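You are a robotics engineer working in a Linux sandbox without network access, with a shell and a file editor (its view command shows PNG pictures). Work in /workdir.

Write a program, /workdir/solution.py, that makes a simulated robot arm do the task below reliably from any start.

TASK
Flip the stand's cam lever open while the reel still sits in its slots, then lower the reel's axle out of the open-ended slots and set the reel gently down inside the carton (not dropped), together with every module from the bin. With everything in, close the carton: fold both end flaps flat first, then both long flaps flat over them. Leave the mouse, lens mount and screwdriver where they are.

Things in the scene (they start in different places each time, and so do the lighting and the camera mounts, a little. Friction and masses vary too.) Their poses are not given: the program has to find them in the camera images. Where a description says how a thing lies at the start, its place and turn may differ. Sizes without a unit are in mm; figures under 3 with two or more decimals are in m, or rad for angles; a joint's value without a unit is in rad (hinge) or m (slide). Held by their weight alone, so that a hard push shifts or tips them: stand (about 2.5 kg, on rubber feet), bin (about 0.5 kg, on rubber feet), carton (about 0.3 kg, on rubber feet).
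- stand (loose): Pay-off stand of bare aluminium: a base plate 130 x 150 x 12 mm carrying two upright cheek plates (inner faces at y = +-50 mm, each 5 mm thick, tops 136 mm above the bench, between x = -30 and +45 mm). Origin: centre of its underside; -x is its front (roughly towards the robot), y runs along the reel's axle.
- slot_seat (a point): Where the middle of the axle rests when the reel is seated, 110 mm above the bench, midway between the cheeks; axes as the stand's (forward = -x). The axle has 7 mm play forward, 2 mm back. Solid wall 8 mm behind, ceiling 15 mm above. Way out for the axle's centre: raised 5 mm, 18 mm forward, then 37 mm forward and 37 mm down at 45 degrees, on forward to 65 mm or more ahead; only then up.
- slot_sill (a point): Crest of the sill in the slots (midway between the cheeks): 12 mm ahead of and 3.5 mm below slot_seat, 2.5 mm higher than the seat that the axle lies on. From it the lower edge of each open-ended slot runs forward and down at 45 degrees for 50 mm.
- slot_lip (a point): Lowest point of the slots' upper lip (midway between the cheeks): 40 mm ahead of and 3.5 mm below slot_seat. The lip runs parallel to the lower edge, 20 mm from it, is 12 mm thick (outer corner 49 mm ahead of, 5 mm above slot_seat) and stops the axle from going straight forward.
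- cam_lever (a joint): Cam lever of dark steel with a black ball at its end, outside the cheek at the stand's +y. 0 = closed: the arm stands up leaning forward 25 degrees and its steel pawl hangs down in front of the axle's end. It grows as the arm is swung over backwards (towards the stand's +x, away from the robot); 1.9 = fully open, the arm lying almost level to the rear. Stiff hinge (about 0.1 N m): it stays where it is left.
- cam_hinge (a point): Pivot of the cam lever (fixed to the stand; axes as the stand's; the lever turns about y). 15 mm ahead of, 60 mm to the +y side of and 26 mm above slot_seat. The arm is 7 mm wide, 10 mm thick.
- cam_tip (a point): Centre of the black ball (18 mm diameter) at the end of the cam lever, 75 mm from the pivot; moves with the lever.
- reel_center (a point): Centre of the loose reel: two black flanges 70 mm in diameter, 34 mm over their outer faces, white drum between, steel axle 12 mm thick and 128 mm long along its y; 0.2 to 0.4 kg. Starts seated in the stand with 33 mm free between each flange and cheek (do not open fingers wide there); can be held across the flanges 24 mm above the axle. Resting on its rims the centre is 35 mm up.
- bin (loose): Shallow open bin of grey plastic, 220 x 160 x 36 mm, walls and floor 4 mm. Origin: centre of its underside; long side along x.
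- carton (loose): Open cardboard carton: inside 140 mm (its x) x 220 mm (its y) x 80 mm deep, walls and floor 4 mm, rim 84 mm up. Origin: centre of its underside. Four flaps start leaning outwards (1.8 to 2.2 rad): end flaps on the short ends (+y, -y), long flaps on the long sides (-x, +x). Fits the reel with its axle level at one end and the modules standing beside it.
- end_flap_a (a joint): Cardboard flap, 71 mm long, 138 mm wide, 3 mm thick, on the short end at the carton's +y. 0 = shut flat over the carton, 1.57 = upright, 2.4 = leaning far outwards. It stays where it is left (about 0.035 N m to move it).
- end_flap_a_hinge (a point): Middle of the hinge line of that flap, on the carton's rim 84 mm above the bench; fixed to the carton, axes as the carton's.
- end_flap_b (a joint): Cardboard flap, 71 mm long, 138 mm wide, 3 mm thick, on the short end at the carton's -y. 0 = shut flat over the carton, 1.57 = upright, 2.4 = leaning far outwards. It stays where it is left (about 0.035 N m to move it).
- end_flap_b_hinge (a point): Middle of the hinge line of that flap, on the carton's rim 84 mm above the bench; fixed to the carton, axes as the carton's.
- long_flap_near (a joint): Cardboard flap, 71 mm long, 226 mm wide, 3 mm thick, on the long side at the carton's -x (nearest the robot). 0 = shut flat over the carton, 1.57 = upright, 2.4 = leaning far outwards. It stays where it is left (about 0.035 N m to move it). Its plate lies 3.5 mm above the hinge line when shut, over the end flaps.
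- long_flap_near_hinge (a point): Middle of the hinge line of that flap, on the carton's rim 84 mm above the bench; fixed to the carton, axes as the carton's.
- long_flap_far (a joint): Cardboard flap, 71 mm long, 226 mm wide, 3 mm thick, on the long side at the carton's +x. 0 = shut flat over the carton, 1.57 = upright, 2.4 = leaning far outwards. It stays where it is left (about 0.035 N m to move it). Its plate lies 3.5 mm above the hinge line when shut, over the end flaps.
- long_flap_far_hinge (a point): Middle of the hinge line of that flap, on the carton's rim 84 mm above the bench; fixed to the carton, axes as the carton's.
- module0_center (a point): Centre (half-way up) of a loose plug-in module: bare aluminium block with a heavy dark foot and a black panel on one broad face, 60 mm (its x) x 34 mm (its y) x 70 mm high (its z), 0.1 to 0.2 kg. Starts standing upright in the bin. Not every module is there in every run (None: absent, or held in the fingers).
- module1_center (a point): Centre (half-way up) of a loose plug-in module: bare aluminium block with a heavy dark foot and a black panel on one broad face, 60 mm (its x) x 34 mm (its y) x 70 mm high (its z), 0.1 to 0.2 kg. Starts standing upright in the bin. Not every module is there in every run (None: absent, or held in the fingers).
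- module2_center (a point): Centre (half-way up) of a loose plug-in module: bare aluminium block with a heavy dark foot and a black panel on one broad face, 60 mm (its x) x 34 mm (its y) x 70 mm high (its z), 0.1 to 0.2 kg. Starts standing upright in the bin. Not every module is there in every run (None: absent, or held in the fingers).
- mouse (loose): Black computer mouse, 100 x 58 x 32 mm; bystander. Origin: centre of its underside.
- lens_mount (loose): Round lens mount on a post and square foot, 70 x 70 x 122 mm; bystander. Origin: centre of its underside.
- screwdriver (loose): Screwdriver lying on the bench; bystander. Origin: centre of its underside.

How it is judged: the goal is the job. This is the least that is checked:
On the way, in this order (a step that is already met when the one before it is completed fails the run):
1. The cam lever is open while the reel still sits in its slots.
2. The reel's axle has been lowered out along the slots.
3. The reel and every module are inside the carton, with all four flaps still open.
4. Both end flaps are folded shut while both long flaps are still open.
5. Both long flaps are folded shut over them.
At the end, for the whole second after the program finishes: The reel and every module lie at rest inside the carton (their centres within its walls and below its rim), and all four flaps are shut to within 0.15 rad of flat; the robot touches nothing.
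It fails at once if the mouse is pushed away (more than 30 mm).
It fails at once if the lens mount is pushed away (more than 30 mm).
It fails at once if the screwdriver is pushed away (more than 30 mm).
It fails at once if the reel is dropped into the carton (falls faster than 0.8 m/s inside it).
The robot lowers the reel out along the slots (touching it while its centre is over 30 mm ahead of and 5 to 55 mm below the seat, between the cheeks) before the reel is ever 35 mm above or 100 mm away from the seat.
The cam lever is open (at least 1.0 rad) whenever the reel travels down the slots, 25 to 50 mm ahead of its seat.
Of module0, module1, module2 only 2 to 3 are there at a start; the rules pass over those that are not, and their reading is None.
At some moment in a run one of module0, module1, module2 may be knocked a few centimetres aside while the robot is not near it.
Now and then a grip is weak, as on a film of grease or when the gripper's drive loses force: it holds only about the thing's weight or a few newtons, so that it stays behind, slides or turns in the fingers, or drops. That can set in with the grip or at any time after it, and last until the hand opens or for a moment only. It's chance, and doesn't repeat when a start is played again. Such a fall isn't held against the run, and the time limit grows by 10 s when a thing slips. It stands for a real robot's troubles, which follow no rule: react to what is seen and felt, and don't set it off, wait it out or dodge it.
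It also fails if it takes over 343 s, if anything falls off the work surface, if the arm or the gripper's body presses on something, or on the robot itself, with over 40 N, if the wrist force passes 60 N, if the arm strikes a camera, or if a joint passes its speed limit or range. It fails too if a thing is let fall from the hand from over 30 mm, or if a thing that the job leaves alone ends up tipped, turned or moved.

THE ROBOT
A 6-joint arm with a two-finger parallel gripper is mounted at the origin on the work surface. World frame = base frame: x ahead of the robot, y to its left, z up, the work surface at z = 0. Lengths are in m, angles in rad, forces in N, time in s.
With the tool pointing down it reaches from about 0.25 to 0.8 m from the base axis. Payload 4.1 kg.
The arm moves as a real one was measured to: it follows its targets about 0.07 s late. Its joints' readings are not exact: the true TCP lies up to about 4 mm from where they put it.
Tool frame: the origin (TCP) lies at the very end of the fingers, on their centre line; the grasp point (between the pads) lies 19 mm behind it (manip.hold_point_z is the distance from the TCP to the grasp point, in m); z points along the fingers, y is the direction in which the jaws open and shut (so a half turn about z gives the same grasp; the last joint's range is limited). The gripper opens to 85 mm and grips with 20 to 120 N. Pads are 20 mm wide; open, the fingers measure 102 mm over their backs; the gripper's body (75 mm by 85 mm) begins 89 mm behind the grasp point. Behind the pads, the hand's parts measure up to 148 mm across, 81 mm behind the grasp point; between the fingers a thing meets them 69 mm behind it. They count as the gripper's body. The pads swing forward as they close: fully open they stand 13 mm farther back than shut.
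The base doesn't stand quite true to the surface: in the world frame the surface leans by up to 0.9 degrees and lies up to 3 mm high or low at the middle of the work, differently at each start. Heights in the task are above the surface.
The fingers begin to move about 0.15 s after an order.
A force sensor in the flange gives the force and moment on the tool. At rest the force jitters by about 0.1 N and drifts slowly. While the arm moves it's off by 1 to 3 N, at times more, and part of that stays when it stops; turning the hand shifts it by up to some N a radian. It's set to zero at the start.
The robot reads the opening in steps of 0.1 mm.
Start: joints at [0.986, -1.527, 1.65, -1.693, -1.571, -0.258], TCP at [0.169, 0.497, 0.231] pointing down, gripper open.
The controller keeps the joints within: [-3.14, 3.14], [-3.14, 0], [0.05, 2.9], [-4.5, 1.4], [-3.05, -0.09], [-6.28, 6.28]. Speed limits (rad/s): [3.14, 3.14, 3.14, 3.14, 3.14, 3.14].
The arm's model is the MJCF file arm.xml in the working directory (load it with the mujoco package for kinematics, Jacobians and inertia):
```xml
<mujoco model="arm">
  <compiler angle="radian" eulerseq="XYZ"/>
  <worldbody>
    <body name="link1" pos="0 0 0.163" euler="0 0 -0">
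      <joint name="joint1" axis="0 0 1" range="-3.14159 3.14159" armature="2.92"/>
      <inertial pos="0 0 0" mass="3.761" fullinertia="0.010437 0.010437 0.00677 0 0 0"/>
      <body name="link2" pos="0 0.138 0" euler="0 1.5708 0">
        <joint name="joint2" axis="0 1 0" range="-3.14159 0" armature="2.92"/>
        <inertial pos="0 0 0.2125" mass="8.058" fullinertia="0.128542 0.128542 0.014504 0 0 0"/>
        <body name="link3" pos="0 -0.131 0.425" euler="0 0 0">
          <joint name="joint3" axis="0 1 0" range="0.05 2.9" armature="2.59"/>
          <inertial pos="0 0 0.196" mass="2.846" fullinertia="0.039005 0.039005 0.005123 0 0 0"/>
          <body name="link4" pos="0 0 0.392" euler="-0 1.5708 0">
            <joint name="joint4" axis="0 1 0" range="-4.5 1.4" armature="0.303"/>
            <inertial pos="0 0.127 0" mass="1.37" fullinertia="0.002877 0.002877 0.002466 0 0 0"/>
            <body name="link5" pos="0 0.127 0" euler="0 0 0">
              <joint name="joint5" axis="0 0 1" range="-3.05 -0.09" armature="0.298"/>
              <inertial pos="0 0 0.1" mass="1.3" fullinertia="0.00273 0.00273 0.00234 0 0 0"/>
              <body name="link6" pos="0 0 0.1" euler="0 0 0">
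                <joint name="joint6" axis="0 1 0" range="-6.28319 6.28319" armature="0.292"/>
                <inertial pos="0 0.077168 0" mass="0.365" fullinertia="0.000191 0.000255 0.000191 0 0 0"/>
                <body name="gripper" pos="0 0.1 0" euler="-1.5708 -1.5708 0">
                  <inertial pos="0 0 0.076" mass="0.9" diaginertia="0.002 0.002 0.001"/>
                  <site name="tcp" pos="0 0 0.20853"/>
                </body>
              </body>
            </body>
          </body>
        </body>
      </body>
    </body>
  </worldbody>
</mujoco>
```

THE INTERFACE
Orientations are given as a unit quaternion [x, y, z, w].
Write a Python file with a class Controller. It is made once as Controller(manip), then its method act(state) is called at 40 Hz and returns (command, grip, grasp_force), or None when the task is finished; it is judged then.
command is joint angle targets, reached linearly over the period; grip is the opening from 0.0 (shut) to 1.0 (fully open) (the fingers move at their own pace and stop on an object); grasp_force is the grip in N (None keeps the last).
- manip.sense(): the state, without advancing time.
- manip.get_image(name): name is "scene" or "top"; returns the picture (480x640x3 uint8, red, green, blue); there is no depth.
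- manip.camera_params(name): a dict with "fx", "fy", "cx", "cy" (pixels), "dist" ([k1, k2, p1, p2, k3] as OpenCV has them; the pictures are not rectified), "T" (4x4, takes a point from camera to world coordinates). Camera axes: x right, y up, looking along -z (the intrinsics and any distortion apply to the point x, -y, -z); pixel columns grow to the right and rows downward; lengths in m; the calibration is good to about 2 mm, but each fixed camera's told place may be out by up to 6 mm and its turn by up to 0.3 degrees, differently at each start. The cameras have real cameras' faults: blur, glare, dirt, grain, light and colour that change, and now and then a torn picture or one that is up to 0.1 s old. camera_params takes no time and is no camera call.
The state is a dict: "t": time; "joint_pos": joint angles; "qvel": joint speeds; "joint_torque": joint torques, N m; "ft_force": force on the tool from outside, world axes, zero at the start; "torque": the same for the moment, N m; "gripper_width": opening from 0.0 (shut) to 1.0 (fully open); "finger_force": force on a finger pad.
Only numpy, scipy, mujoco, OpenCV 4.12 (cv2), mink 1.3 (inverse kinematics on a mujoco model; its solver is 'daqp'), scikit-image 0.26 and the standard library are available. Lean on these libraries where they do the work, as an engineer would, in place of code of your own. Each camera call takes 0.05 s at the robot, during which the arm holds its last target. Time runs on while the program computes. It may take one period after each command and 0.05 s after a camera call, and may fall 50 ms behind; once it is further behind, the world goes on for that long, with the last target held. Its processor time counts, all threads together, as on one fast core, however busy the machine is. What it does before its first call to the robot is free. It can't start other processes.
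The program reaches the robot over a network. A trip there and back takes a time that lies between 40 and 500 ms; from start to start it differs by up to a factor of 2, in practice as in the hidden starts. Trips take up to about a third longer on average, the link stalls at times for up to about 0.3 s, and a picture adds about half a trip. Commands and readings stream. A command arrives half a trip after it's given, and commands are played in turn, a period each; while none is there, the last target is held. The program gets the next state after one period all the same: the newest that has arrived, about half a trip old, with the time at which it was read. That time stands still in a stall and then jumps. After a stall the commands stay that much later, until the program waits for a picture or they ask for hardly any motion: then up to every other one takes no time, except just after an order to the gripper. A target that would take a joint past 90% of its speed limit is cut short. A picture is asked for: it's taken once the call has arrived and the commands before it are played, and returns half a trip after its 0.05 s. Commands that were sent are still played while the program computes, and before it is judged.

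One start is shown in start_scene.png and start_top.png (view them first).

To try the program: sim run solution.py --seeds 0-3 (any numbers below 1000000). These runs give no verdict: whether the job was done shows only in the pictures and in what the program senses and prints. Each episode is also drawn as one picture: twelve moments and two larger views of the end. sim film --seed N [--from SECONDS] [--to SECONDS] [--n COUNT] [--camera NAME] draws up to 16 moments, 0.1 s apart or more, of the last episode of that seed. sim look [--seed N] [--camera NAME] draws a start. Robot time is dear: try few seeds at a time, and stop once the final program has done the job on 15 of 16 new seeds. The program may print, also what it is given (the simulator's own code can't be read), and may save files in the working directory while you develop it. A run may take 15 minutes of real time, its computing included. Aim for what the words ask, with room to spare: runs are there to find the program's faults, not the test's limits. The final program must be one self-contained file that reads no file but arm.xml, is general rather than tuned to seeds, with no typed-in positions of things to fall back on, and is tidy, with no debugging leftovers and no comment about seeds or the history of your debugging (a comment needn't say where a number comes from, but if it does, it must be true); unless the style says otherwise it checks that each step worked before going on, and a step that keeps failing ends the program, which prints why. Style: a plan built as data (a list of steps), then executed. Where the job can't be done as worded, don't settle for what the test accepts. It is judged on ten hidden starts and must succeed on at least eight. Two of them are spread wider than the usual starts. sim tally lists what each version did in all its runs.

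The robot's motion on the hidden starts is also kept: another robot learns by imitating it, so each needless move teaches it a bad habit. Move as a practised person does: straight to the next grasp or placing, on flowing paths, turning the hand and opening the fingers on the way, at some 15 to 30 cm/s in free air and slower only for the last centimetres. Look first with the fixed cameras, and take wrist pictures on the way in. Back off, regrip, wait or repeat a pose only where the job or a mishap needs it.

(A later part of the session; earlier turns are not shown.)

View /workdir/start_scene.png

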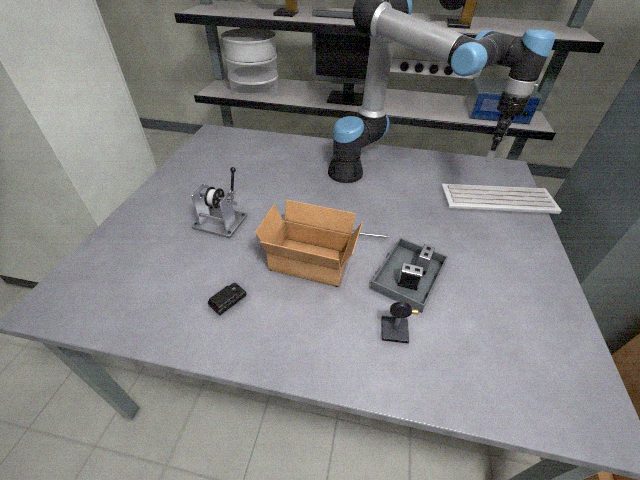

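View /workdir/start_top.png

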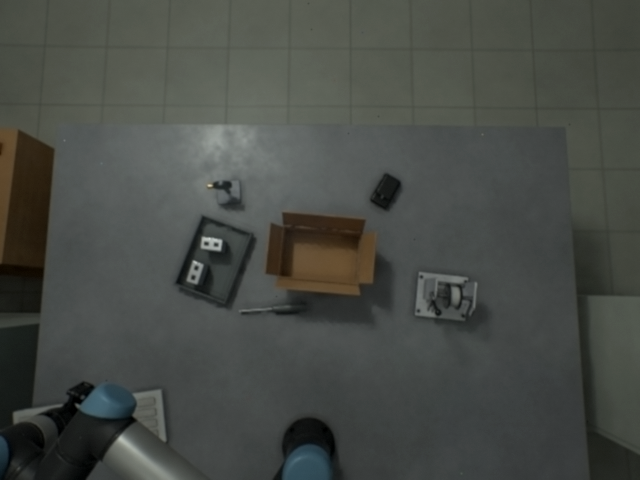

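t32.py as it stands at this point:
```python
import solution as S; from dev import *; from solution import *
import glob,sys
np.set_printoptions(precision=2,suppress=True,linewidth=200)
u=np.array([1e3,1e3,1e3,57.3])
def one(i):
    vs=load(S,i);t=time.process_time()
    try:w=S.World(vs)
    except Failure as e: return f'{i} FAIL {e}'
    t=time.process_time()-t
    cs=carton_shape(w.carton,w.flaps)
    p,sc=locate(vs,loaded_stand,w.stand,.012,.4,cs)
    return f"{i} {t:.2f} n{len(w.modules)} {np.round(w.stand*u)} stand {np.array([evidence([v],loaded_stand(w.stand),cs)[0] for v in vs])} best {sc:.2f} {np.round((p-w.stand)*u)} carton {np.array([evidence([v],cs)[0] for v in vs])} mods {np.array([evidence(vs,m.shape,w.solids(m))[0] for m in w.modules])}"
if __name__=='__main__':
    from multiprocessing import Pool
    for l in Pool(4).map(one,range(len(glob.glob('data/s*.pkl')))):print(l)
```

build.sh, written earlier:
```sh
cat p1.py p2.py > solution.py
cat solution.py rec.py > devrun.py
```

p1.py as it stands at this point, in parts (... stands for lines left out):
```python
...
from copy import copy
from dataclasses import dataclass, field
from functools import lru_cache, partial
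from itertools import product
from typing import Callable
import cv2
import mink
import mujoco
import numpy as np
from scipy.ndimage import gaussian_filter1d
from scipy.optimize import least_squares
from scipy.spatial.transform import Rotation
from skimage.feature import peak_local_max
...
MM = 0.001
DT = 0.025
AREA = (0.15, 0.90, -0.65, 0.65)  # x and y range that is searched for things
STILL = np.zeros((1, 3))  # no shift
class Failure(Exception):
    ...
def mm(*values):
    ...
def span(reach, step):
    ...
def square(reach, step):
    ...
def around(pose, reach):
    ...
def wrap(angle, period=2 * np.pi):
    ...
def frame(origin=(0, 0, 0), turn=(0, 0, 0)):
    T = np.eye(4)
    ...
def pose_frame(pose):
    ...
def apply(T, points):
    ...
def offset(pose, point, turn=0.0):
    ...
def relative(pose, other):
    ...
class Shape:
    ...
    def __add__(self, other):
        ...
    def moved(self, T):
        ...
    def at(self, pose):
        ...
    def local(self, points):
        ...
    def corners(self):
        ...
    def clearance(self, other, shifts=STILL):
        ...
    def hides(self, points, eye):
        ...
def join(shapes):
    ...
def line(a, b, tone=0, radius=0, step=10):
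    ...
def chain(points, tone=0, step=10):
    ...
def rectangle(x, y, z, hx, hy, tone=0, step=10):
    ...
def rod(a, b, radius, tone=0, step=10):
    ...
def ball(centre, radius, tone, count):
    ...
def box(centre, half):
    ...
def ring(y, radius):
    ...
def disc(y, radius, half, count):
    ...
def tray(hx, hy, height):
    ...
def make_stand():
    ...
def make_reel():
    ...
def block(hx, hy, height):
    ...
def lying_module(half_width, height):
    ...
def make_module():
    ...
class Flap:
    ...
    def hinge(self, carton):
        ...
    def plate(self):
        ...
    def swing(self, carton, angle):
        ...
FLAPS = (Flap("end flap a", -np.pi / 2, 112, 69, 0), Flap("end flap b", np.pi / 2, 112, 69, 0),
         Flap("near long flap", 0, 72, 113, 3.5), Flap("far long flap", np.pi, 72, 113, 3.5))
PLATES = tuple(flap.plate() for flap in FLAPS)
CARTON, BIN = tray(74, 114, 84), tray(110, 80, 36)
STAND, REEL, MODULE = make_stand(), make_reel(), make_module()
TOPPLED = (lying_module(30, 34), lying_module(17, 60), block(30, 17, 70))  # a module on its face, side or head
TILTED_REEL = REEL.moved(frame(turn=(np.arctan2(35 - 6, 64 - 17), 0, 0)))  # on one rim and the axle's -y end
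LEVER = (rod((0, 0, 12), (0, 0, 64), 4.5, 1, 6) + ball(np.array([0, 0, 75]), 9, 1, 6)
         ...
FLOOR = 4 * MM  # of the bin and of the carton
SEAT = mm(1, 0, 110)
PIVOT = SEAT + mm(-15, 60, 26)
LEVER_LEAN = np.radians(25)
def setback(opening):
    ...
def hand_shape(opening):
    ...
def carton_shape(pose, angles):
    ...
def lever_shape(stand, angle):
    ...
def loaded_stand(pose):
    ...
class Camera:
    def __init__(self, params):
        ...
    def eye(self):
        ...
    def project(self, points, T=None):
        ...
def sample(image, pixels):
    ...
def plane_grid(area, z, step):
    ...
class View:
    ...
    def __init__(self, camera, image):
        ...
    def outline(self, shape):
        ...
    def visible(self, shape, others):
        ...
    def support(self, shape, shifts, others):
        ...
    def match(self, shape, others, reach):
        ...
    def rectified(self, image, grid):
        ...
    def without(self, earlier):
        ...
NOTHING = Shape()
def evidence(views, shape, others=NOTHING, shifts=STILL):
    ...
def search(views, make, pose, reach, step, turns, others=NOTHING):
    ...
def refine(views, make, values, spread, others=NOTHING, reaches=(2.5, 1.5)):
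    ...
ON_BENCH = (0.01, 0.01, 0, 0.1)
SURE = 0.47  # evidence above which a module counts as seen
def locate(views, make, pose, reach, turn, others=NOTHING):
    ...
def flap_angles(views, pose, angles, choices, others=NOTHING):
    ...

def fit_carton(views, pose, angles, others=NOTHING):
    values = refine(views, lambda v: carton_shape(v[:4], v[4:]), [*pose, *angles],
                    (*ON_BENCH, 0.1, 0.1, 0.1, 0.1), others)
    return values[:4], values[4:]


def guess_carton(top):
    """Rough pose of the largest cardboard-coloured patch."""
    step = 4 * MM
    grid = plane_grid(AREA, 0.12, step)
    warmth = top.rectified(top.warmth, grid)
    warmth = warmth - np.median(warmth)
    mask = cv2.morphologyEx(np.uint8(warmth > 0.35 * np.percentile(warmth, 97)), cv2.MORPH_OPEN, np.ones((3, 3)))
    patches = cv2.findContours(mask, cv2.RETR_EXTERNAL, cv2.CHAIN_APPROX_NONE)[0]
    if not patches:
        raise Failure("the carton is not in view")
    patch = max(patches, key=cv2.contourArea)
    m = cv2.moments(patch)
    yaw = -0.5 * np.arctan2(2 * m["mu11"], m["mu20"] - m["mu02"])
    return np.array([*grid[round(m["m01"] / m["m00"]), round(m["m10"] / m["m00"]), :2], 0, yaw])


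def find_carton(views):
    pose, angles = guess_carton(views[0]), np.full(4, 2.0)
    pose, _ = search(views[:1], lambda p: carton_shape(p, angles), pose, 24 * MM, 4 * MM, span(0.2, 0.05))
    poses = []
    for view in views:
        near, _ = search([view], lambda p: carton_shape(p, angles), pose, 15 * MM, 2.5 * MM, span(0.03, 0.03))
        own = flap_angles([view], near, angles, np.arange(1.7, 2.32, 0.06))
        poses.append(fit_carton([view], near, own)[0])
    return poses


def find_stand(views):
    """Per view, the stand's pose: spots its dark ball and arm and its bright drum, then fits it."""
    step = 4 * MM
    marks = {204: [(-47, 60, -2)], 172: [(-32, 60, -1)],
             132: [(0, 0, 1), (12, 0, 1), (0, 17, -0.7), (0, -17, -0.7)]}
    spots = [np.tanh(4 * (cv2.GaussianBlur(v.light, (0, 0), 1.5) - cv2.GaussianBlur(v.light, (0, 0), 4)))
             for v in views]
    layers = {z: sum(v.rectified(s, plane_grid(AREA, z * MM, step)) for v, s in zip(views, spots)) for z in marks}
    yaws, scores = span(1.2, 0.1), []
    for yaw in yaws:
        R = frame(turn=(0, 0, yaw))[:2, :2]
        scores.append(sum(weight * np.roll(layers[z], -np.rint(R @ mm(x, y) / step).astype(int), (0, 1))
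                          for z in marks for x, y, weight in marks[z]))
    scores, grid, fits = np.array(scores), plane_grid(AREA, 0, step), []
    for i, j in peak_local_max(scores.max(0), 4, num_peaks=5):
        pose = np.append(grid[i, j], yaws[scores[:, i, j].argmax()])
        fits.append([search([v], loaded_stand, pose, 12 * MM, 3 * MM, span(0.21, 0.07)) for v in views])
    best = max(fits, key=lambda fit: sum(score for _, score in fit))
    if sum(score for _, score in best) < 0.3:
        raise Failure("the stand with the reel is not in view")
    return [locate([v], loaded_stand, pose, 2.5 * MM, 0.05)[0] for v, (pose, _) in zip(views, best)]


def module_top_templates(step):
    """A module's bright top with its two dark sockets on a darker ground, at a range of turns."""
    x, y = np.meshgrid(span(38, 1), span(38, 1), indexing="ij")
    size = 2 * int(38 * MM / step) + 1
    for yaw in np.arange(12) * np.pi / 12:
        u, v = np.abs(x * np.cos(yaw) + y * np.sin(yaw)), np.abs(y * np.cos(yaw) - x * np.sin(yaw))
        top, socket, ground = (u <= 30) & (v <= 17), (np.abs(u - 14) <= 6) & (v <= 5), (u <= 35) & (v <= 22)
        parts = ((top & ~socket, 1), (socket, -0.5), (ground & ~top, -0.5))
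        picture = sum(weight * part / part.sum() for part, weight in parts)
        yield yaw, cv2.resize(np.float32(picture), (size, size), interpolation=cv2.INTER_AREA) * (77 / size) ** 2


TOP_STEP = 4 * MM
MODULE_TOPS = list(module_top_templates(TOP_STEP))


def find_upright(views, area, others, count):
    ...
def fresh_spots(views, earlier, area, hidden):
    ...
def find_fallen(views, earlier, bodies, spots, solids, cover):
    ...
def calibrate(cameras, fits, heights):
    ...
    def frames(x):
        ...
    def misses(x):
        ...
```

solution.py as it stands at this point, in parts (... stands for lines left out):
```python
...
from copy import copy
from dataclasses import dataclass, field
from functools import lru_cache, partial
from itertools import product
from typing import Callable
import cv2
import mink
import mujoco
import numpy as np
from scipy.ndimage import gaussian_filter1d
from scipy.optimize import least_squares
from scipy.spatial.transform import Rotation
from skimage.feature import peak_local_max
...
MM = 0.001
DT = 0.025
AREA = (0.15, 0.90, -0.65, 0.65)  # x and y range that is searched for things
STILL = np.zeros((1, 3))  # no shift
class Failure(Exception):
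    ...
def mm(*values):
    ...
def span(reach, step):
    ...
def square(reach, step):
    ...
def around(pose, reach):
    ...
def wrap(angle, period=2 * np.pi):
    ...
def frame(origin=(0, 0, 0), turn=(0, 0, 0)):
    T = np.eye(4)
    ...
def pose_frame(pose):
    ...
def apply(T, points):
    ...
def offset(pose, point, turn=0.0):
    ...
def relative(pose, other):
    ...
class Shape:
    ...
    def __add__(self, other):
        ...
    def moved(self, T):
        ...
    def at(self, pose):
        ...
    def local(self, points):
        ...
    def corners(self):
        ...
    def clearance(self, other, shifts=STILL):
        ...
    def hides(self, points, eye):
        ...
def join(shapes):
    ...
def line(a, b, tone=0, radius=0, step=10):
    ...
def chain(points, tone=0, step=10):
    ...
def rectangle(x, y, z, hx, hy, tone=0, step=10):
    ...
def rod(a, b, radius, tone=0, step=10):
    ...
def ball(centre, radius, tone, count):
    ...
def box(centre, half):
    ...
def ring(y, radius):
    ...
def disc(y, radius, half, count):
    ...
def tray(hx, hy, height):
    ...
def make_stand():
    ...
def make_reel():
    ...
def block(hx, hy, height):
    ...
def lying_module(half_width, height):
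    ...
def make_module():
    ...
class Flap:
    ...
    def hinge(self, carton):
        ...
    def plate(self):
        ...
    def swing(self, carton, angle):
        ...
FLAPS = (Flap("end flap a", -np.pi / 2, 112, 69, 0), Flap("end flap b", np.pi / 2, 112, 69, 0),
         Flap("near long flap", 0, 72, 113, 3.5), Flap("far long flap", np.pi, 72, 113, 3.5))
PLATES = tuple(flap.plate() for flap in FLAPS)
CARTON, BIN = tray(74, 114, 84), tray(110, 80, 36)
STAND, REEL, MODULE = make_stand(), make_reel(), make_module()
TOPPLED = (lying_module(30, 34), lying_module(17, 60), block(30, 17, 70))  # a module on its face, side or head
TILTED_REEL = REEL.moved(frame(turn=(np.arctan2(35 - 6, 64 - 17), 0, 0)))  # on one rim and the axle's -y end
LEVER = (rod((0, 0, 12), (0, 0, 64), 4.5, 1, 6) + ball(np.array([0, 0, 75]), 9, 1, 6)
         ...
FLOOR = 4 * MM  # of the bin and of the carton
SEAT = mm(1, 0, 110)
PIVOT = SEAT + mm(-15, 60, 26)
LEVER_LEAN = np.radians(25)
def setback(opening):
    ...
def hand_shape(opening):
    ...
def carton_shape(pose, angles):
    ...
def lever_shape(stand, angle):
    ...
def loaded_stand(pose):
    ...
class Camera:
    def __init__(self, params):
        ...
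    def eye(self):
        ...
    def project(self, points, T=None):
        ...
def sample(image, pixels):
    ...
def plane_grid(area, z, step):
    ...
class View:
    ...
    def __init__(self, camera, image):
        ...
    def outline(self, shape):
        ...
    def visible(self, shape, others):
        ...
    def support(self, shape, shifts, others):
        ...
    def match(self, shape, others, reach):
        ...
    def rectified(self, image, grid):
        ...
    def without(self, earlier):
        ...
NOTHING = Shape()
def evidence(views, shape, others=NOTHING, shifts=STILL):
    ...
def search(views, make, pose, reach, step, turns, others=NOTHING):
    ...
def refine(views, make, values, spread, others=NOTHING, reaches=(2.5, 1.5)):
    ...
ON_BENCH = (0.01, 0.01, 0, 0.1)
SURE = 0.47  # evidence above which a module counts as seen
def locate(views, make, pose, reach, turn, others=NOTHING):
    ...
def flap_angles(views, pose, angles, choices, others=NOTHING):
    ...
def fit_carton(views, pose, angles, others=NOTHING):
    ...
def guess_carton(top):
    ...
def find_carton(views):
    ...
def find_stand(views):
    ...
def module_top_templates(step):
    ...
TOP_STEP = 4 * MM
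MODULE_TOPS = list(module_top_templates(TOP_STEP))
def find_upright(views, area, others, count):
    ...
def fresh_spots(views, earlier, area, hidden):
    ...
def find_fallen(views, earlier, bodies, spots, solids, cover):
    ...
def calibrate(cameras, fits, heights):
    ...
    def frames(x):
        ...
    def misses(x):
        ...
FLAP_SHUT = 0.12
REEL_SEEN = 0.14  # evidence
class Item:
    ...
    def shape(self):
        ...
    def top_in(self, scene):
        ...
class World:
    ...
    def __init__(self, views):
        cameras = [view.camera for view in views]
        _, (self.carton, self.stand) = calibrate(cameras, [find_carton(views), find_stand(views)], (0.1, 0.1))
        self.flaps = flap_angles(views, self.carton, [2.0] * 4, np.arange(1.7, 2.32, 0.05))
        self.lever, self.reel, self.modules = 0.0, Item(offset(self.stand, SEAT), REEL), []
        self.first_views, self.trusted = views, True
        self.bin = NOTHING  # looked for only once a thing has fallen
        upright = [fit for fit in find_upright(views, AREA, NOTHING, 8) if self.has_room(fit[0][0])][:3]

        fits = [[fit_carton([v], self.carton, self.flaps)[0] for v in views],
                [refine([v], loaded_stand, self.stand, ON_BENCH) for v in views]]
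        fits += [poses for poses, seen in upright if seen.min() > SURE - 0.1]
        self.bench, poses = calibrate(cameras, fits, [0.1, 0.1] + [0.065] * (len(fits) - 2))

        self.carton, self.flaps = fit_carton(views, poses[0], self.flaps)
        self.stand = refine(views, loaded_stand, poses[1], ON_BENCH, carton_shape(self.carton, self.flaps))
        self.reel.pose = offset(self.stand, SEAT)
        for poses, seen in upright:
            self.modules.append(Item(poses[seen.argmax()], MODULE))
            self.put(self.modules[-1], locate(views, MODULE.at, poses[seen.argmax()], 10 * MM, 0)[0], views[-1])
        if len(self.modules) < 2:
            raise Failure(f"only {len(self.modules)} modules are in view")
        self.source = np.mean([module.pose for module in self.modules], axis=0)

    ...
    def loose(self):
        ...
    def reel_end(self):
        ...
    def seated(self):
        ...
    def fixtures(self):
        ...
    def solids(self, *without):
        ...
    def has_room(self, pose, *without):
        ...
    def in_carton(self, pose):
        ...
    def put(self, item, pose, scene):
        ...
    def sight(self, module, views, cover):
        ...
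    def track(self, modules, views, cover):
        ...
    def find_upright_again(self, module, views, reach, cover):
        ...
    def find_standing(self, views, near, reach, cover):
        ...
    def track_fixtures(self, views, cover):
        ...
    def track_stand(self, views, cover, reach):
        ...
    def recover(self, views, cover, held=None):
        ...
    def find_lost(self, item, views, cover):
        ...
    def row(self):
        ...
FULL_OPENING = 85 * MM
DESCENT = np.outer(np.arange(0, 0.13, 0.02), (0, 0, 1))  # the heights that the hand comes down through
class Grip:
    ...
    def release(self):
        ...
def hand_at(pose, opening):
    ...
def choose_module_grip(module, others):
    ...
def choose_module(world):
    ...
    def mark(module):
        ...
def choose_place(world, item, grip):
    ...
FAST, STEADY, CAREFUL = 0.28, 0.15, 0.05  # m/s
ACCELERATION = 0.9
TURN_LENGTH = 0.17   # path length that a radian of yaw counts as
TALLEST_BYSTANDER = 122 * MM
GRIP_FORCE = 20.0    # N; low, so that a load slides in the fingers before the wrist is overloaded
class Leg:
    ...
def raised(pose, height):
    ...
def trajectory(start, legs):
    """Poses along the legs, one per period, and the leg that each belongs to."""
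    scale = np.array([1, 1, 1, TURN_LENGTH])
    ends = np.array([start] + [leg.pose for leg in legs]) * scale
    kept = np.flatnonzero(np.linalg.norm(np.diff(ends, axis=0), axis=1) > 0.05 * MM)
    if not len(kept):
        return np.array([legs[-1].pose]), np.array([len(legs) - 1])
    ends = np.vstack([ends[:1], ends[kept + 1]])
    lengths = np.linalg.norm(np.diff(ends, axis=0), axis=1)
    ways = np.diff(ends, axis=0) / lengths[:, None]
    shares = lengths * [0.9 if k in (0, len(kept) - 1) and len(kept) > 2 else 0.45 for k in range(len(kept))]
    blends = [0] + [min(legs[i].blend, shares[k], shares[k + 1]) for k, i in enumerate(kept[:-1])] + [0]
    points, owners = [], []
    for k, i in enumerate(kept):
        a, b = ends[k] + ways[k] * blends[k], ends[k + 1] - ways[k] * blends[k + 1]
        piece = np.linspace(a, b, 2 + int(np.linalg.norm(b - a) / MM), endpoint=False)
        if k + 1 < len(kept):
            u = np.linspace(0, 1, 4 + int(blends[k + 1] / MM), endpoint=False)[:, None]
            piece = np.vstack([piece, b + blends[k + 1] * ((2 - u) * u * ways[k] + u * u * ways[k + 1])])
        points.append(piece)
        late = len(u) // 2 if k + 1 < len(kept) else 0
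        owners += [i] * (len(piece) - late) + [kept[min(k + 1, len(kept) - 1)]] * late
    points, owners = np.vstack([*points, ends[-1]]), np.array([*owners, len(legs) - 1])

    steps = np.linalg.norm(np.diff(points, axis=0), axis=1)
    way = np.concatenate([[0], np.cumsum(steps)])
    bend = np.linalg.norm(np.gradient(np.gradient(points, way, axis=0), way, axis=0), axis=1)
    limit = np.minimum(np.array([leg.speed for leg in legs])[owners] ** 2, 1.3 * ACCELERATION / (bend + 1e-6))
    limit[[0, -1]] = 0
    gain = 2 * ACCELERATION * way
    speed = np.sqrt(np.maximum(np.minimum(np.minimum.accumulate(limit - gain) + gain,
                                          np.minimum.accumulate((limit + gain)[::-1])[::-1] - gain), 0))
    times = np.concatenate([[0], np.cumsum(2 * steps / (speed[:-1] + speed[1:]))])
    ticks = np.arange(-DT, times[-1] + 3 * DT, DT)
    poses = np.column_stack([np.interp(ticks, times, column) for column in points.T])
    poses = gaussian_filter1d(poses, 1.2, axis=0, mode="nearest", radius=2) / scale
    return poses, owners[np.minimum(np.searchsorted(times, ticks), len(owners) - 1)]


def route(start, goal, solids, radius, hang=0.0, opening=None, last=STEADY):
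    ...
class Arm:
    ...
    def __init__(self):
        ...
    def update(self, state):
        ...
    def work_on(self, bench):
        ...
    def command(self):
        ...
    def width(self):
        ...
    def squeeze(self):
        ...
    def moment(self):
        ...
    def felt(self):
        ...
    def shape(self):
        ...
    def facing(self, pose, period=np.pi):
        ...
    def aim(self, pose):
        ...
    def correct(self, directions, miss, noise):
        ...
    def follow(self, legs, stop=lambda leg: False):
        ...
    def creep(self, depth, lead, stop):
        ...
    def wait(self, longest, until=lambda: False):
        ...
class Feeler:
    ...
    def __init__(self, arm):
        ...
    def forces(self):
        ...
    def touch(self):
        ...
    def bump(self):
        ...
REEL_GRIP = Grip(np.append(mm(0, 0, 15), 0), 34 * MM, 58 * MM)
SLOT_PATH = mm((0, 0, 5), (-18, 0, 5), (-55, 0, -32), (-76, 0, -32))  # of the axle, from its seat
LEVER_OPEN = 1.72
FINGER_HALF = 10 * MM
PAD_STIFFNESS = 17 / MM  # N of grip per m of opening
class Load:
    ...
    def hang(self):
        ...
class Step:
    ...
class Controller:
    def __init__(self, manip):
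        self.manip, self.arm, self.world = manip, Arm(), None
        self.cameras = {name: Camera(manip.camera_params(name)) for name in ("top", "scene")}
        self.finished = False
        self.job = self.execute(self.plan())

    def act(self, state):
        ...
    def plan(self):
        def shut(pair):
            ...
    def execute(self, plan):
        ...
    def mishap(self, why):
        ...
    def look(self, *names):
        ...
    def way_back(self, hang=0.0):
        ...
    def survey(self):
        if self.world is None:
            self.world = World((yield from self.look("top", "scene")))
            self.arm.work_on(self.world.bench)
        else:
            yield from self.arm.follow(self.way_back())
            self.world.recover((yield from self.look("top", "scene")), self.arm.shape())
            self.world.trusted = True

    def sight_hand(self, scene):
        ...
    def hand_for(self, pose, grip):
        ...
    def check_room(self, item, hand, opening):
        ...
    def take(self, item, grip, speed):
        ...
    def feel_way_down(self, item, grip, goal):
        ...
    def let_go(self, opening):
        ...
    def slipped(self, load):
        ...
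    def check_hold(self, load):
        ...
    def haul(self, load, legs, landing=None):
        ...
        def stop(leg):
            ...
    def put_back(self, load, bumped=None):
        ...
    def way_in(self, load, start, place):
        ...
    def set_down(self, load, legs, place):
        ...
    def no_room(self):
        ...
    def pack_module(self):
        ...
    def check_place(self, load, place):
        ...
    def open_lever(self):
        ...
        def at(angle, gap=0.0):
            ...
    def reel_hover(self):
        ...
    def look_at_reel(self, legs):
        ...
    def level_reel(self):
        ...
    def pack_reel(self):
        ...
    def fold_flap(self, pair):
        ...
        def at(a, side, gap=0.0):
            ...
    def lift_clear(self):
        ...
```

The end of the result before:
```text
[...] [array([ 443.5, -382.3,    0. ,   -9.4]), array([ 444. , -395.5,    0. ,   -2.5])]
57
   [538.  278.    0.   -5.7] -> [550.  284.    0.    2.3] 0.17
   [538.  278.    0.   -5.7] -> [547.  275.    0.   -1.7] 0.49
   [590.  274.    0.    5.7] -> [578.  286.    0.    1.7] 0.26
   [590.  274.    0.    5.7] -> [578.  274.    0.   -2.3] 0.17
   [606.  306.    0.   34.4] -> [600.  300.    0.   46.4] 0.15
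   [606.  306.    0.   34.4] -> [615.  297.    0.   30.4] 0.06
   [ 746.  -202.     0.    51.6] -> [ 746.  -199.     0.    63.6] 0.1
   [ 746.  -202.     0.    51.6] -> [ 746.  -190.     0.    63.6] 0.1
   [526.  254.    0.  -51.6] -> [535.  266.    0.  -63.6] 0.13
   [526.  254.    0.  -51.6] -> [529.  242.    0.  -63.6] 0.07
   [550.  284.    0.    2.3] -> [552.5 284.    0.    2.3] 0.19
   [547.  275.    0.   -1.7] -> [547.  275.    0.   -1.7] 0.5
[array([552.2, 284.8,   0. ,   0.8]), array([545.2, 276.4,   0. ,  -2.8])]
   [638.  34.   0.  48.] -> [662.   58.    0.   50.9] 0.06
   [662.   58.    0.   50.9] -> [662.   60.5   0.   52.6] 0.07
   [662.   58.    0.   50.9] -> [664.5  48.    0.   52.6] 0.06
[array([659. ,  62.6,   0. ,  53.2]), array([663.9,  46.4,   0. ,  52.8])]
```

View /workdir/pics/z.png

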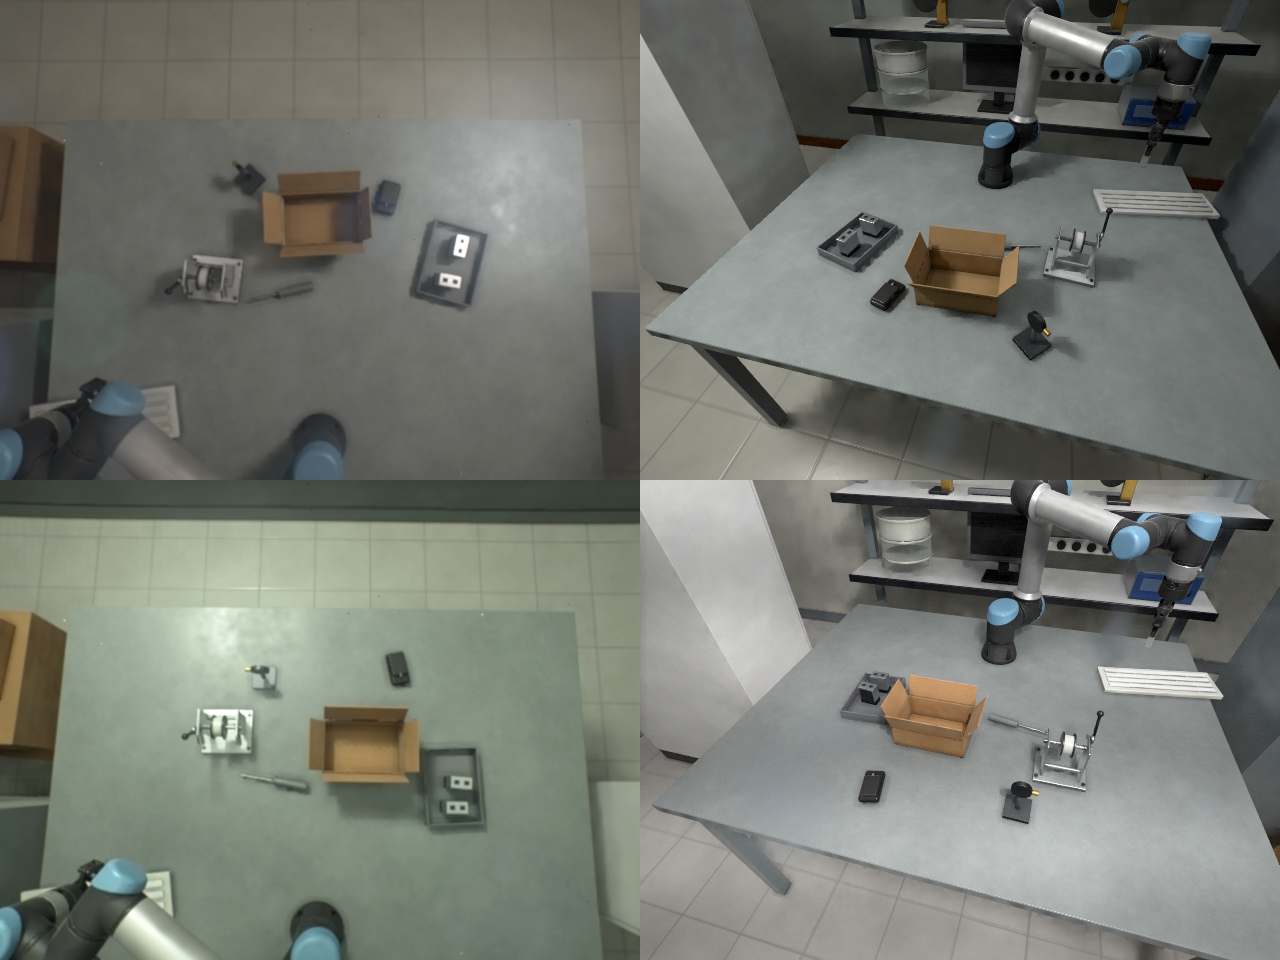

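```bash
cd /workdir && export OMP_NUM_THREADS=1 OPENBLAS_NUM_THREADS=1 && python - <<'E'
s=open('p1.py').read()
def rep(a,b):
    global s
    assert s.count(a)==1,(s.count(a),a); s=s.replace(a,b)
a=s.index('def guess_carton');b=s.index('def module_top_templates')
s=s[:a]+'''def guess_carton(top):
    """Rough poses of the largest cardboard-coloured patches."""
    grid = plane_grid(AREA, 0.12, 4 * MM)
    warmth = top.rectified(top.warmth, grid)
    warmth = warmth - np.median(warmth)
    for share in (0.35, 0.6):
        mask = np.uint8(warmth > share * np.percentile(warmth, 97))
        patches = cv2.findContours(cv2.morphologyEx(mask, cv2.MORPH_OPEN, np.ones((3, 3))),
                                   cv2.RETR_EXTERNAL, cv2.CHAIN_APPROX_NONE)[0]
        for m in map(cv2.moments, patches):
            if m["m00"] > 1000:
                yaw = -0.5 * np.arctan2(2 * m["mu11"], m["mu20"] - m["mu02"])
                yield np.array([*grid[round(m["m01"] / m["m00"]), round(m["m10"] / m["m00"]), :2], 0, yaw])


def find_carton(views):
    """Per view, the carton's pose."""
    angles = np.full(4, 2.0)
    make = partial(carton_shape, angles=angles)
    fits = [search(views[:1], make, guess, 36 * MM, 4 * MM, span(0.3, 0.05)) for guess in guess_carton(views[0])]
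    if not fits:
        raise Failure("the carton is not in view")
    pose, poses = max(fits, key=lambda fit: fit[1])[0], []
    for view in views:
        near, _ = search([view], make, pose, 20 * MM, 2.5 * MM, span(0.03, 0.03))
        own = flap_angles([view], near, angles, np.arange(1.7, 2.32, 0.06))
        poses.append(fit_carton([view], near, own)[0])
    return poses


def guess_stand(views):
    """Rough poses at which the stand's dark ball and arm and its bright drum show, the likeliest first."""
    step = 4 * MM
    marks = {204: [(-47, 60, -2)], 172: [(-32, 60, -1)],
             132: [(0, 0, 1), (12, 0, 1), (0, 17, -0.7), (0, -17, -0.7)]}
    spots = [np.tanh(4 * (cv2.GaussianBlur(v.light, (0, 0), 1.5) - cv2.GaussianBlur(v.light, (0, 0), 4)))
             for v in views]
    layers = {z: sum(v.rectified(s, plane_grid(AREA, z * MM, step)) for v, s in zip(views, spots)) for z in marks}
    yaws, scores = span(1.2, 0.1), []
    for yaw in yaws:
        R = frame(turn=(0, 0, yaw))[:2, :2]
        scores.append(sum(weight * np.roll(layers[z], -np.rint(R @ mm(x, y) / step).astype(int), (0, 1))
                          for z in marks for x, y, weight in marks[z]))
    scores, grid = np.array(scores), plane_grid(AREA, 0, step)
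    return [np.append(grid[i, j], yaws[scores[:, i, j].argmax()])
            for i, j in peak_local_max(scores.max(0), 4, num_peaks=25)]


def find_stand(views, others):
    """Per view, the stand's pose at the first guess that is convincing, or else at the best."""
    options = []
    for guess in guess_stand(views):
        near, _ = max((search([view], loaded_stand, guess, 28 * MM, 3.5 * MM, span(0.63, 0.09), others)
                       for view in views), key=lambda fit: fit[1])
        poses, scores = zip(*(locate([view], loaded_stand, near, 20 * MM, 0.05, others) for view in views))
        options.append((np.mean(scores), poses))
        if np.mean(scores) > 0.42:
            break
    return max(options, key=lambda option: option[0])[1]


'''+s[b:]
open('p1.py','w').write(s)
s=open('p2.py').read()
rep('''        _, (self.carton, self.stand) = calibrate(cameras, [find_carton(views), find_stand(views)], (0.1, 0.1))
''','''        cartons = find_carton(views)
        stands = find_stand(views, carton_shape(cartons[1], [2.0] * 4))
        _, (self.carton, self.stand) = calibrate(cameras, [cartons, stands], (0.1, 0.1))
''')
rep('''        self.stand = refine(views, loaded_stand, poses[1], ON_BENCH, carton_shape(self.carton, self.flaps))
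''','''        carton = carton_shape(self.carton, self.flaps)
        self.stand = refine(views, loaded_stand, poses[1], ON_BENCH, carton)
        if min(evidence(views, carton), evidence(views, loaded_stand(self.stand), carton)) < 0.3:
            raise Failure("the carton or the stand with the reel is not clearly in view")
''')
rep('''            self.world = World((yield''','''            self.cameras = {name: Camera(self.manip.camera_params(name)) for name in ("top", "scene")}
            self.world = World((yield''')
rep('''        self.manip, self.arm, self.world = manip, Arm(), None
        self.cameras = {name: Camera(manip.camera_params(name)) for name in ("top", "scene")}
        self.finished = False
''','''        self.manip, self.arm = manip, Arm()
        self.cameras, self.world, self.finished = None, None, False
''')
rep('''    points, owners = np.vstack([*points, ends[-1]]), np.array([*owners, len(legs) - 1])

''','''    points, owners = np.vstack([*points, ends[-1]]), np.array([*owners, len(legs) - 1])
    distinct = np.append(np.linalg.norm(np.diff(points, axis=0), axis=1) > 1e-7, True)
    points, owners = points[distinct], owners[distinct]

''')
open('p2.py','w').write(s)
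E
sh build.sh; cat > t34.py <<'E'
from solution import *
import warnings;warnings.simplefilter('error')
rng=np.random.default_rng(0);bad=0
for k in range(4000):
    p=np.array([.3,.2,.2,0]);legs=[];q=p
    for j in range(rng.integers(1,5)):
        d=rng.choice([0,1e-5,6e-5,2e-4,.002,.02,.1])*rng.choice([-1,0,1],4)*(rng.random(4)<.5)
        q=(q+d) if rng.random()<.7 else p
        legs.append(Leg(q,rng.choice([.05,.28]),rng.choice([.001,.002,.045])))
    try:
        P,o=trajectory(p,legs);assert np.allclose(P[-1],q,atol=1e-4) and np.allclose(P[0],p,atol=3e-4) and len(P)<900,(len(P),P[-1]-q,P[0]-p)
    except Exception as e:
        bad+=1
        if bad<5:print(repr(e),[l.pose-p for l in legs])
print(bad)
E
python t34.py; python t32.py | awk '{print}' | cut -c1-150
```

```text
AssertionError((9, array([0.    , 0.    , 0.    , 0.0002]), array([ 2.70019714e-05,  0.00000000e+00, -2.70019714e-05,  0.00000000e+00]))) [array([ 0.002,  0.   , -0.002,  0.   ]), array([ 0.002 ,  0.    , -0.002 , -0.0002])]
AssertionError((120, array([2.77555756e-17, 0.00000000e+00, 0.00000000e+00, 2.00000000e-04]), array([-3.19332008e-05,  0.00000000e+00,  3.19332008e-05,  0.00000000e+00]))) [array([0., 0., 0., 0.]), array([-0.1,  0. ,  0.1,  0. ]), array([-0.1   ,  0.    ,  0.1   , -0.0002])]
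AssertionError((6, array([0.    , 0.    , 0.    , 0.0002]), array([-1.43604474e-05,  0.00000000e+00,  0.00000000e+00,  0.00000000e+00]))) [array([0., 0., 0., 0.]), array([-0.0002,  0.    ,  0.    ,  0.    ]), array([-0.0002,  0.    ,  0.    , -0.0002])]
AssertionError((5, array([0.    , 0.    , 0.    , 0.0002]), array([ 5.13774984e-06,  0.00000000e+00, -5.13774984e-06,  0.00000000e+00]))) [array([ 6.e-05,  0.e+00, -6.e-05,  0.e+00]), array([ 6.e-05,  0.e+00, -6.e-05, -2.e-04])]
22
0 1.88 n3 [ 588. -224.    0.   11.] stand [0.58 0.6 ] best 0.60 [-0. -0.  0.  0.] carton [0.52 0.7 ] mods [0.71 0.7  0.7 ]
1 2.31 n3 [574. 246.   0. -13.] stand [0.5  0.62] best 0.57 [ 0.  0.  0. -0.] carton [0.43 0.72] mods [0.68 0.67 0.63]
2 2.41 n2 [553. 291.   0. -11.] stand [0.49 0.41] best 0.46 [ 0. -0.  0. -0.] carton [0.5  0.74] mods [0.67 0.62]
3 1.85 n2 [ 521. -393.    0.    2.] stand [0.54 0.53] best 0.55 [-0.  0.  0. -0.] carton [0.49 0.68] mods [0.7  0.45]
4 2.53 n3 [480. 432.   0. -12.] stand [0.52 0.55] best 0.55 [0. 0. 0. 0.] carton [0.52 0.76] mods [0.73 0.71 0.68]
5 1.89 n3 [ 430. -263.    0.   -6.] stand [0.56 0.52] best 0.55 [ 0.  0.  0. -0.] carton [0.52 0.71] mods [0.72 0.71 0.67]
6 1.91 n2 [ 575. -332.    0.   -7.] stand [0.57 0.57] best 0.59 [-0. -0.  0.  0.] carton [0.57 0.66] mods [0.71 0.62]
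7 2.44 n3 [580. 214.   0.  -4.] stand [0.49 0.6 ] best 0.56 [ 0. -0.  0.  0.] carton [0.54 0.64] mods [0.73 0.7  0.7 ]
8 2.60 n2 [484. 246.   0.   6.] stand [0.57 0.53] best 0.56 [ 0.  0.  0. -0.] carton [0.55 0.74] mods [0.61 0.61]
9 1.76 n2 [ 403. -374.    0.    6.] stand [0.59 0.45] best 0.53 [-0.  0.  0.  0.] carton [0.51 0.75] mods [0.72 0.67]
10 2.85 n2 [432. 217.   0. -13.] stand [0.48 0.51] best 0.51 [-0.  0.  0.  0.] carton [0.47 0.73] mods [0.68 0.55]
11 2.76 n2 [539. 299.   0. -10.] stand [0.51 0.62] best 0.58 [ 0. -0.  0. -0.] carton [0.5  0.71] mods [0.71 0.58]
12 1.93 n3 [ 599. -324.    0.   -9.] stand [0.47 0.53] best 0.51 [-0. -0.  0.  0.] carton [0.62 0.69] mods [0.74 0.74 0.71]
13 1.64 n3 [ 479. -419.    0.   -6.] stand [0.58 0.52] best 0.57 [ 0. -0.  0.  0.] carton [0.46 0.72] mods [0.72 0.7  0.5 ]
14 1.75 n2 [495. 258.   0. -12.] stand [0.63 0.5 ] best 0.57 [ 0. -0.  0. -0.] carton [0.53 0.69] mods [0.67 0.48]
15 3.08 n3 [ 507. -291.    0.    9.] stand [0.51 0.48] best 0.51 [ 0. -0.  0. -0.] carton [0.54 0.65] mods [0.69 0.69 0.52]
16 2.64 n2 [ 553. -421.    0.   -4.] stand [0.52 0.58] best 0.56 [-0. -0.  0. -0.] carton [0.52 0.72] mods [0.68 0.62]
17 1.90 n3 [395. 244.   0.  -3.] stand [0.51 0.55] best 0.54 [-0. -0.  0. -0.] carton [0.55 0.76] mods [0.69 0.66 0.58]
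18 1.52 n2 [ 635. -205.    0.  -11.] stand [0.49 0.64] best 0.58 [0. 0. 0. 0.] carton [0.54 0.73] mods [0.75 0.67]
19 1.67 n2 [ 538. -399.    0.  -11.] stand [0.52 0.6 ] best 0.57 [-0.  0.  0. -0.] carton [0.54 0.75] mods [0.64 0.62]
20 1.62 n2 [ 511. -371.    0.    0.] stand [0.54 0.62] best 0.59 [0. 0. 0. 0.] carton [0.48 0.75] mods [0.74 0.69]
21 2.10 n2 [606. 341.   0. -12.] stand [0.53 0.36] best 0.45 [-0.  0.  0. -0.] carton [0.58 0.47] mods [0.46 0.44]
22 2.45 n3 [ 485. -273.    0.    4.] stand [0.55 0.52] best 0.55 [-0. -0.  0. -0.] carton [0.6  0.69] mods [0.69 0.7  0.53]
23 2.28 n3 [529. 286.   0. -11.] stand [0.58 0.46] best 0.53 [ 0. -0.  0.  0.] carton [0.57 0.72] mods [0.72 0.7  0.58]
24 4.37 n3 [609. 196.   0.  -8.] stand [0.5  0.47] best 0.49 [ 0. -0.  0. -0.] carton [0.59 0.64] mods [0.59 0.62 0.55]
25 2.36 n3 [433. 329.   0.   4.] stand [0.57 0.45] best 0.52 [ 0. -0.  0.  0.] carton [0.43 0.61] mods [0.68 0.68 0.57]
26 2.45 n3 [616. 308.   0.  -9.] stand [0.57 0.67] best 0.64 [ 0.  0.  0. -0.] carton [0.58 0.73] mods [0.75 0.69 0.64]
27 2.49 n2 [451. 328.   0.   1.] stand [0.52 0.53] best 0.54 [-0.  0.  0. -0.] carton [0.54 0.74] mods [0.71 0.67]
28 2.15 n2 [485. 249.   0.  -8.] stand [0.54 0.47] best 0.52 [-0.  0.  0.  0.] carton [0.61 0.68] mods [0.71 0.54]
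29 2.05 n2 [583. 250.   0.  -9.] stand [0.52 0.53] best 0.54 [-0.  0.  0.  0.] carton [0.55 0.72] mods [0.7  0.71]
30 2.45 n3 [621. 265.   0.  -5.] stand [0.55 0.63] best 0.61 [ 0.  0.  0. -0.] carton [0.53 0.66] mods [0.71 0.69 0.69]
31 2.49 n3 [531. 434.   0.   1.] stand [0.51 0.55] best 0.54 [ 0. -0.  0.  0.] carton [0.49 0.73] mods [0.71 0.71 0.69]
32 2.61 n3 [584. 337.   0.   1.] stand [0.45 0.6 ] best 0.53 [ 0. -0.  0.  0.] carton [0.58 0.78] mods [0.73 0.72 0.69]
33 2.36 n2 [ 475. -355.    0.    3.] stand [0.54 0.53] best 0.55 [ 0.  0.  0. -0.] carton [0.55 0.64] mods [0.69 0.46]
34 2.45 n3 [ 473. -238.    0.  -13.] stand [0.5  0.47] best 0.49 [ 0. -0.  0.  0.] carton [0.57 0.61] mods [0.72 0.7  0.5 ]
35 2.26 n2 [461. 277.   0.   3.] stand [0.38 0.59] best 0.49 [-0.  0.  0.  0.] carton [0.49 0.77] mods [0.72 0.64]
36 2.38 n3 [ 525. -363.    0.    7.] stand [0.45 0.51] best 0.49 [ 0. -0.  0.  0.] carton [0.5  0.73] mods [0.73 0.69 0.51]
37 2.80 n3 [ 545. -264.    0.   -3.] stand [0.53 0.51] best 0.54 [ 0. -0.  0.  0.] carton [0.59 0.66] mods [0.68 0.66 0.46]
38 2.71 n2 [521. 213.   0.  11.] stand [0.5  0.58] best 0.55 [-0.  0.  0.  0.] carton [0.62 0.67] mods [0.64 0.58]
39 2.63 n2 [571. 280.   0.   8.] stand [0.47 0.57] best 0.53 [-0.  0.  0. -0.] carton [0.55 0.59] mods [0.68 0.65]
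40 2.10 n2 [480. 224.   0.   2.] stand [0.52 0.46] best 0.50 [-0. -0.  0. -0.] carton [0.59 0.76] mods [0.68 0.54]
41 2.48 n3 [468. 234.   0.   3.] stand [0.51 0.54] best 0.53 [-0. -0.  0.  0.] carton [0.52 0.78] mods [0.69 0.65 0.65]
42 2.63 n3 [ 586. -227.    0.   12.] stand [0.56 0.42] best 0.50 [ 0.  0.  0. -0.] carton [0.54 0.6 ] mods [0.71 0.7  0.66]
43 2.46 n3 [482. 351.   0.   3.] stand [0.45 0.44] best 0.46 [-0. -0.  0.  0.] carton [0.49 0.74] mods [0.62 0.58 0.49]
44 2.41 n2 [ 581. -335.    0.   10.] stand [0.54 0.5 ] best 0.53 [0. 0. 0. 0.] carton [0.68 0.73] mods [0.7  0.69]
45 2.76 n3 [426. 191.   0.   3.] stand [0.56 0.52] best 0.55 [ 0.  0.  0. -0.] carton [0.52 0.78] mods [0.71 0.72 0.65]
46 1.80 n2 [ 643. -274.    0.    9.] stand [0.53 0.57] best 0.57 [-0.  0.  0.  0.] carton [0.61 0.65] mods [0.69 0.68]
47 2.45 n2 [ 617. -308.    0.   -5.] stand [0.52 0.63] best 0.58 [ 0.  0.  0. -0.] carton [0.58 0.72] mods [0.68 0.66]
48 2.55 n3 [ 466. -352.    0.  -10.] stand [0.58 0.55] best 0.58 [0. 0. 0. 0.] carton [0.52 0.63] mods [0.71 0.7  0.59]
49 2.80 n3 [546. 272.   0.  -8.] stand [0.58 0.49] best 0.54 [ 0. -0.  0.  0.] carton [0.43 0.63] mods [0.69 0.68 0.48]
50 2.00 n2 [405. 297.   0.   8.] stand [0.54 0.53] best 0.55 [ 0. -0.  0.  0.] carton [0.58 0.67] mods [0.69 0.6 ]
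51 2.02 n2 [ 630. -288.    0.   -3.] stand [0.53 0.56] best 0.56 [-0. -0.  0. -0.] carton [0.56 0.67] mods [0.72 0.56]
52 FAIL the carton or the stand with the reel is not clearly in view
53 2.18 n3 [579. 230.   0.  -5.] stand [0.51 0.59] best 0.57 [ 0.  0.  0. -0.] carton [0.43 0.72] mods [0.66 0.65 0.61]
54 2.61 n3 [ 592. -365.    0.   12.] stand [0.49 0.49] best 0.50 [-0. -0.  0. -0.] carton [0.64 0.69] mods [0.75 0.71 0.55]
55 2.28 n3 [ 461. -258.    0.   -3.] stand [0.52 0.49] best 0.52 [ 0. -0.  0.  0.] carton [0.53 0.57] mods [0.69 0.66 0.57]
56 3.21 n3 [ 441. -391.    0.    9.] stand [0.61 0.54] best 0.59 [0. 0. 0. 0.] carton [0.56 0.67] mods [0.71 0.68 0.58]
57 2.24 n2 [562. 279.   0.  -1.] stand [0.5  0.51] best 0.51 [-0. -0.  0.  0.] carton [0.51 0.65] mods [0.66 0.47]
58 2.68 n2 [606. 341.   0. -12.] stand [0.53 0.36] best 0.45 [0. 0. 0. 0.] carton [0.58 0.47] mods [0.46 0.44]
59 2.51 n3 [ 485. -273.    0.    4.] stand [0.54 0.51] best 0.54 [-0.  0.  0.  0.] carton [0.59 0.69] mods [0.69 0.7  0.54]
60 2.40 n3 [ 479. -419.    0.   -6.] stand [0.58 0.52] best 0.56 [ 0. -0.  0.  0.] carton [0.47 0.71] mods [0.72 0.69 0.5 ]
61 2.65 n2 [ 553. -421.    0.   -4.] stand [0.52 0.58] best 0.56 [0. 0. 0. 0.] carton [0.51 0.72] mods [0.68 0.62]
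62 2.74 n2 [495. 258.   0. -12.] stand [0.62 0.49] best 0.57 [ 0. -0.  0.  0.] carton [0.53 0.69] mods [0.67 0.49]
63 2.23 n2 [539. 299.   0. -10.] stand [0.51 0.63] best 0.58 [0. 0. 0. 0.] carton [0.49 0.71] mods [0.71 0.58]
64 1.82 n2 [433. 217.   0. -13.] stand [0.48 0.52] best 0.51 [0. 0. 0. 0.] carton [0.46 0.73] mods [0.69 0.66]
65 2.68 n3 [ 507. -291.    0.    9.] stand [0.51 0.48] best 0.50 [-0.  0.  0.  0.] carton [0.53 0.64] mods [0.7  0.69 0.52]
66 2.21 n3 [ 599. -324.    0.   -9.] stand [0.47 0.53] best 0.51 [-0. -0.  0.  0.] carton [0.62 0.68] mods [0.74 0.74 0.71]
67 2.83 n3 [580. 214.   0.  -4.] stand [0.49 0.6 ] best 0.56 [-0.  0.  0.  0.] carton [0.53 0.65] mods [0.73 0.69 0.7 ]
68 2.56 n2 [ 635. -205.    0.  -11.] stand [0.49 0.64] best 0.58 [-0.  0.  0. -0.] carton [0.54 0.74] mods [0.75 0.67]
69 2.81 n3 [395. 244.   0.  -3.] stand [0.51 0.55] best 0.54 [-0.  0.  0. -0.] carton [0.55 0.76] mods [0.69 0.66 0.58]
```

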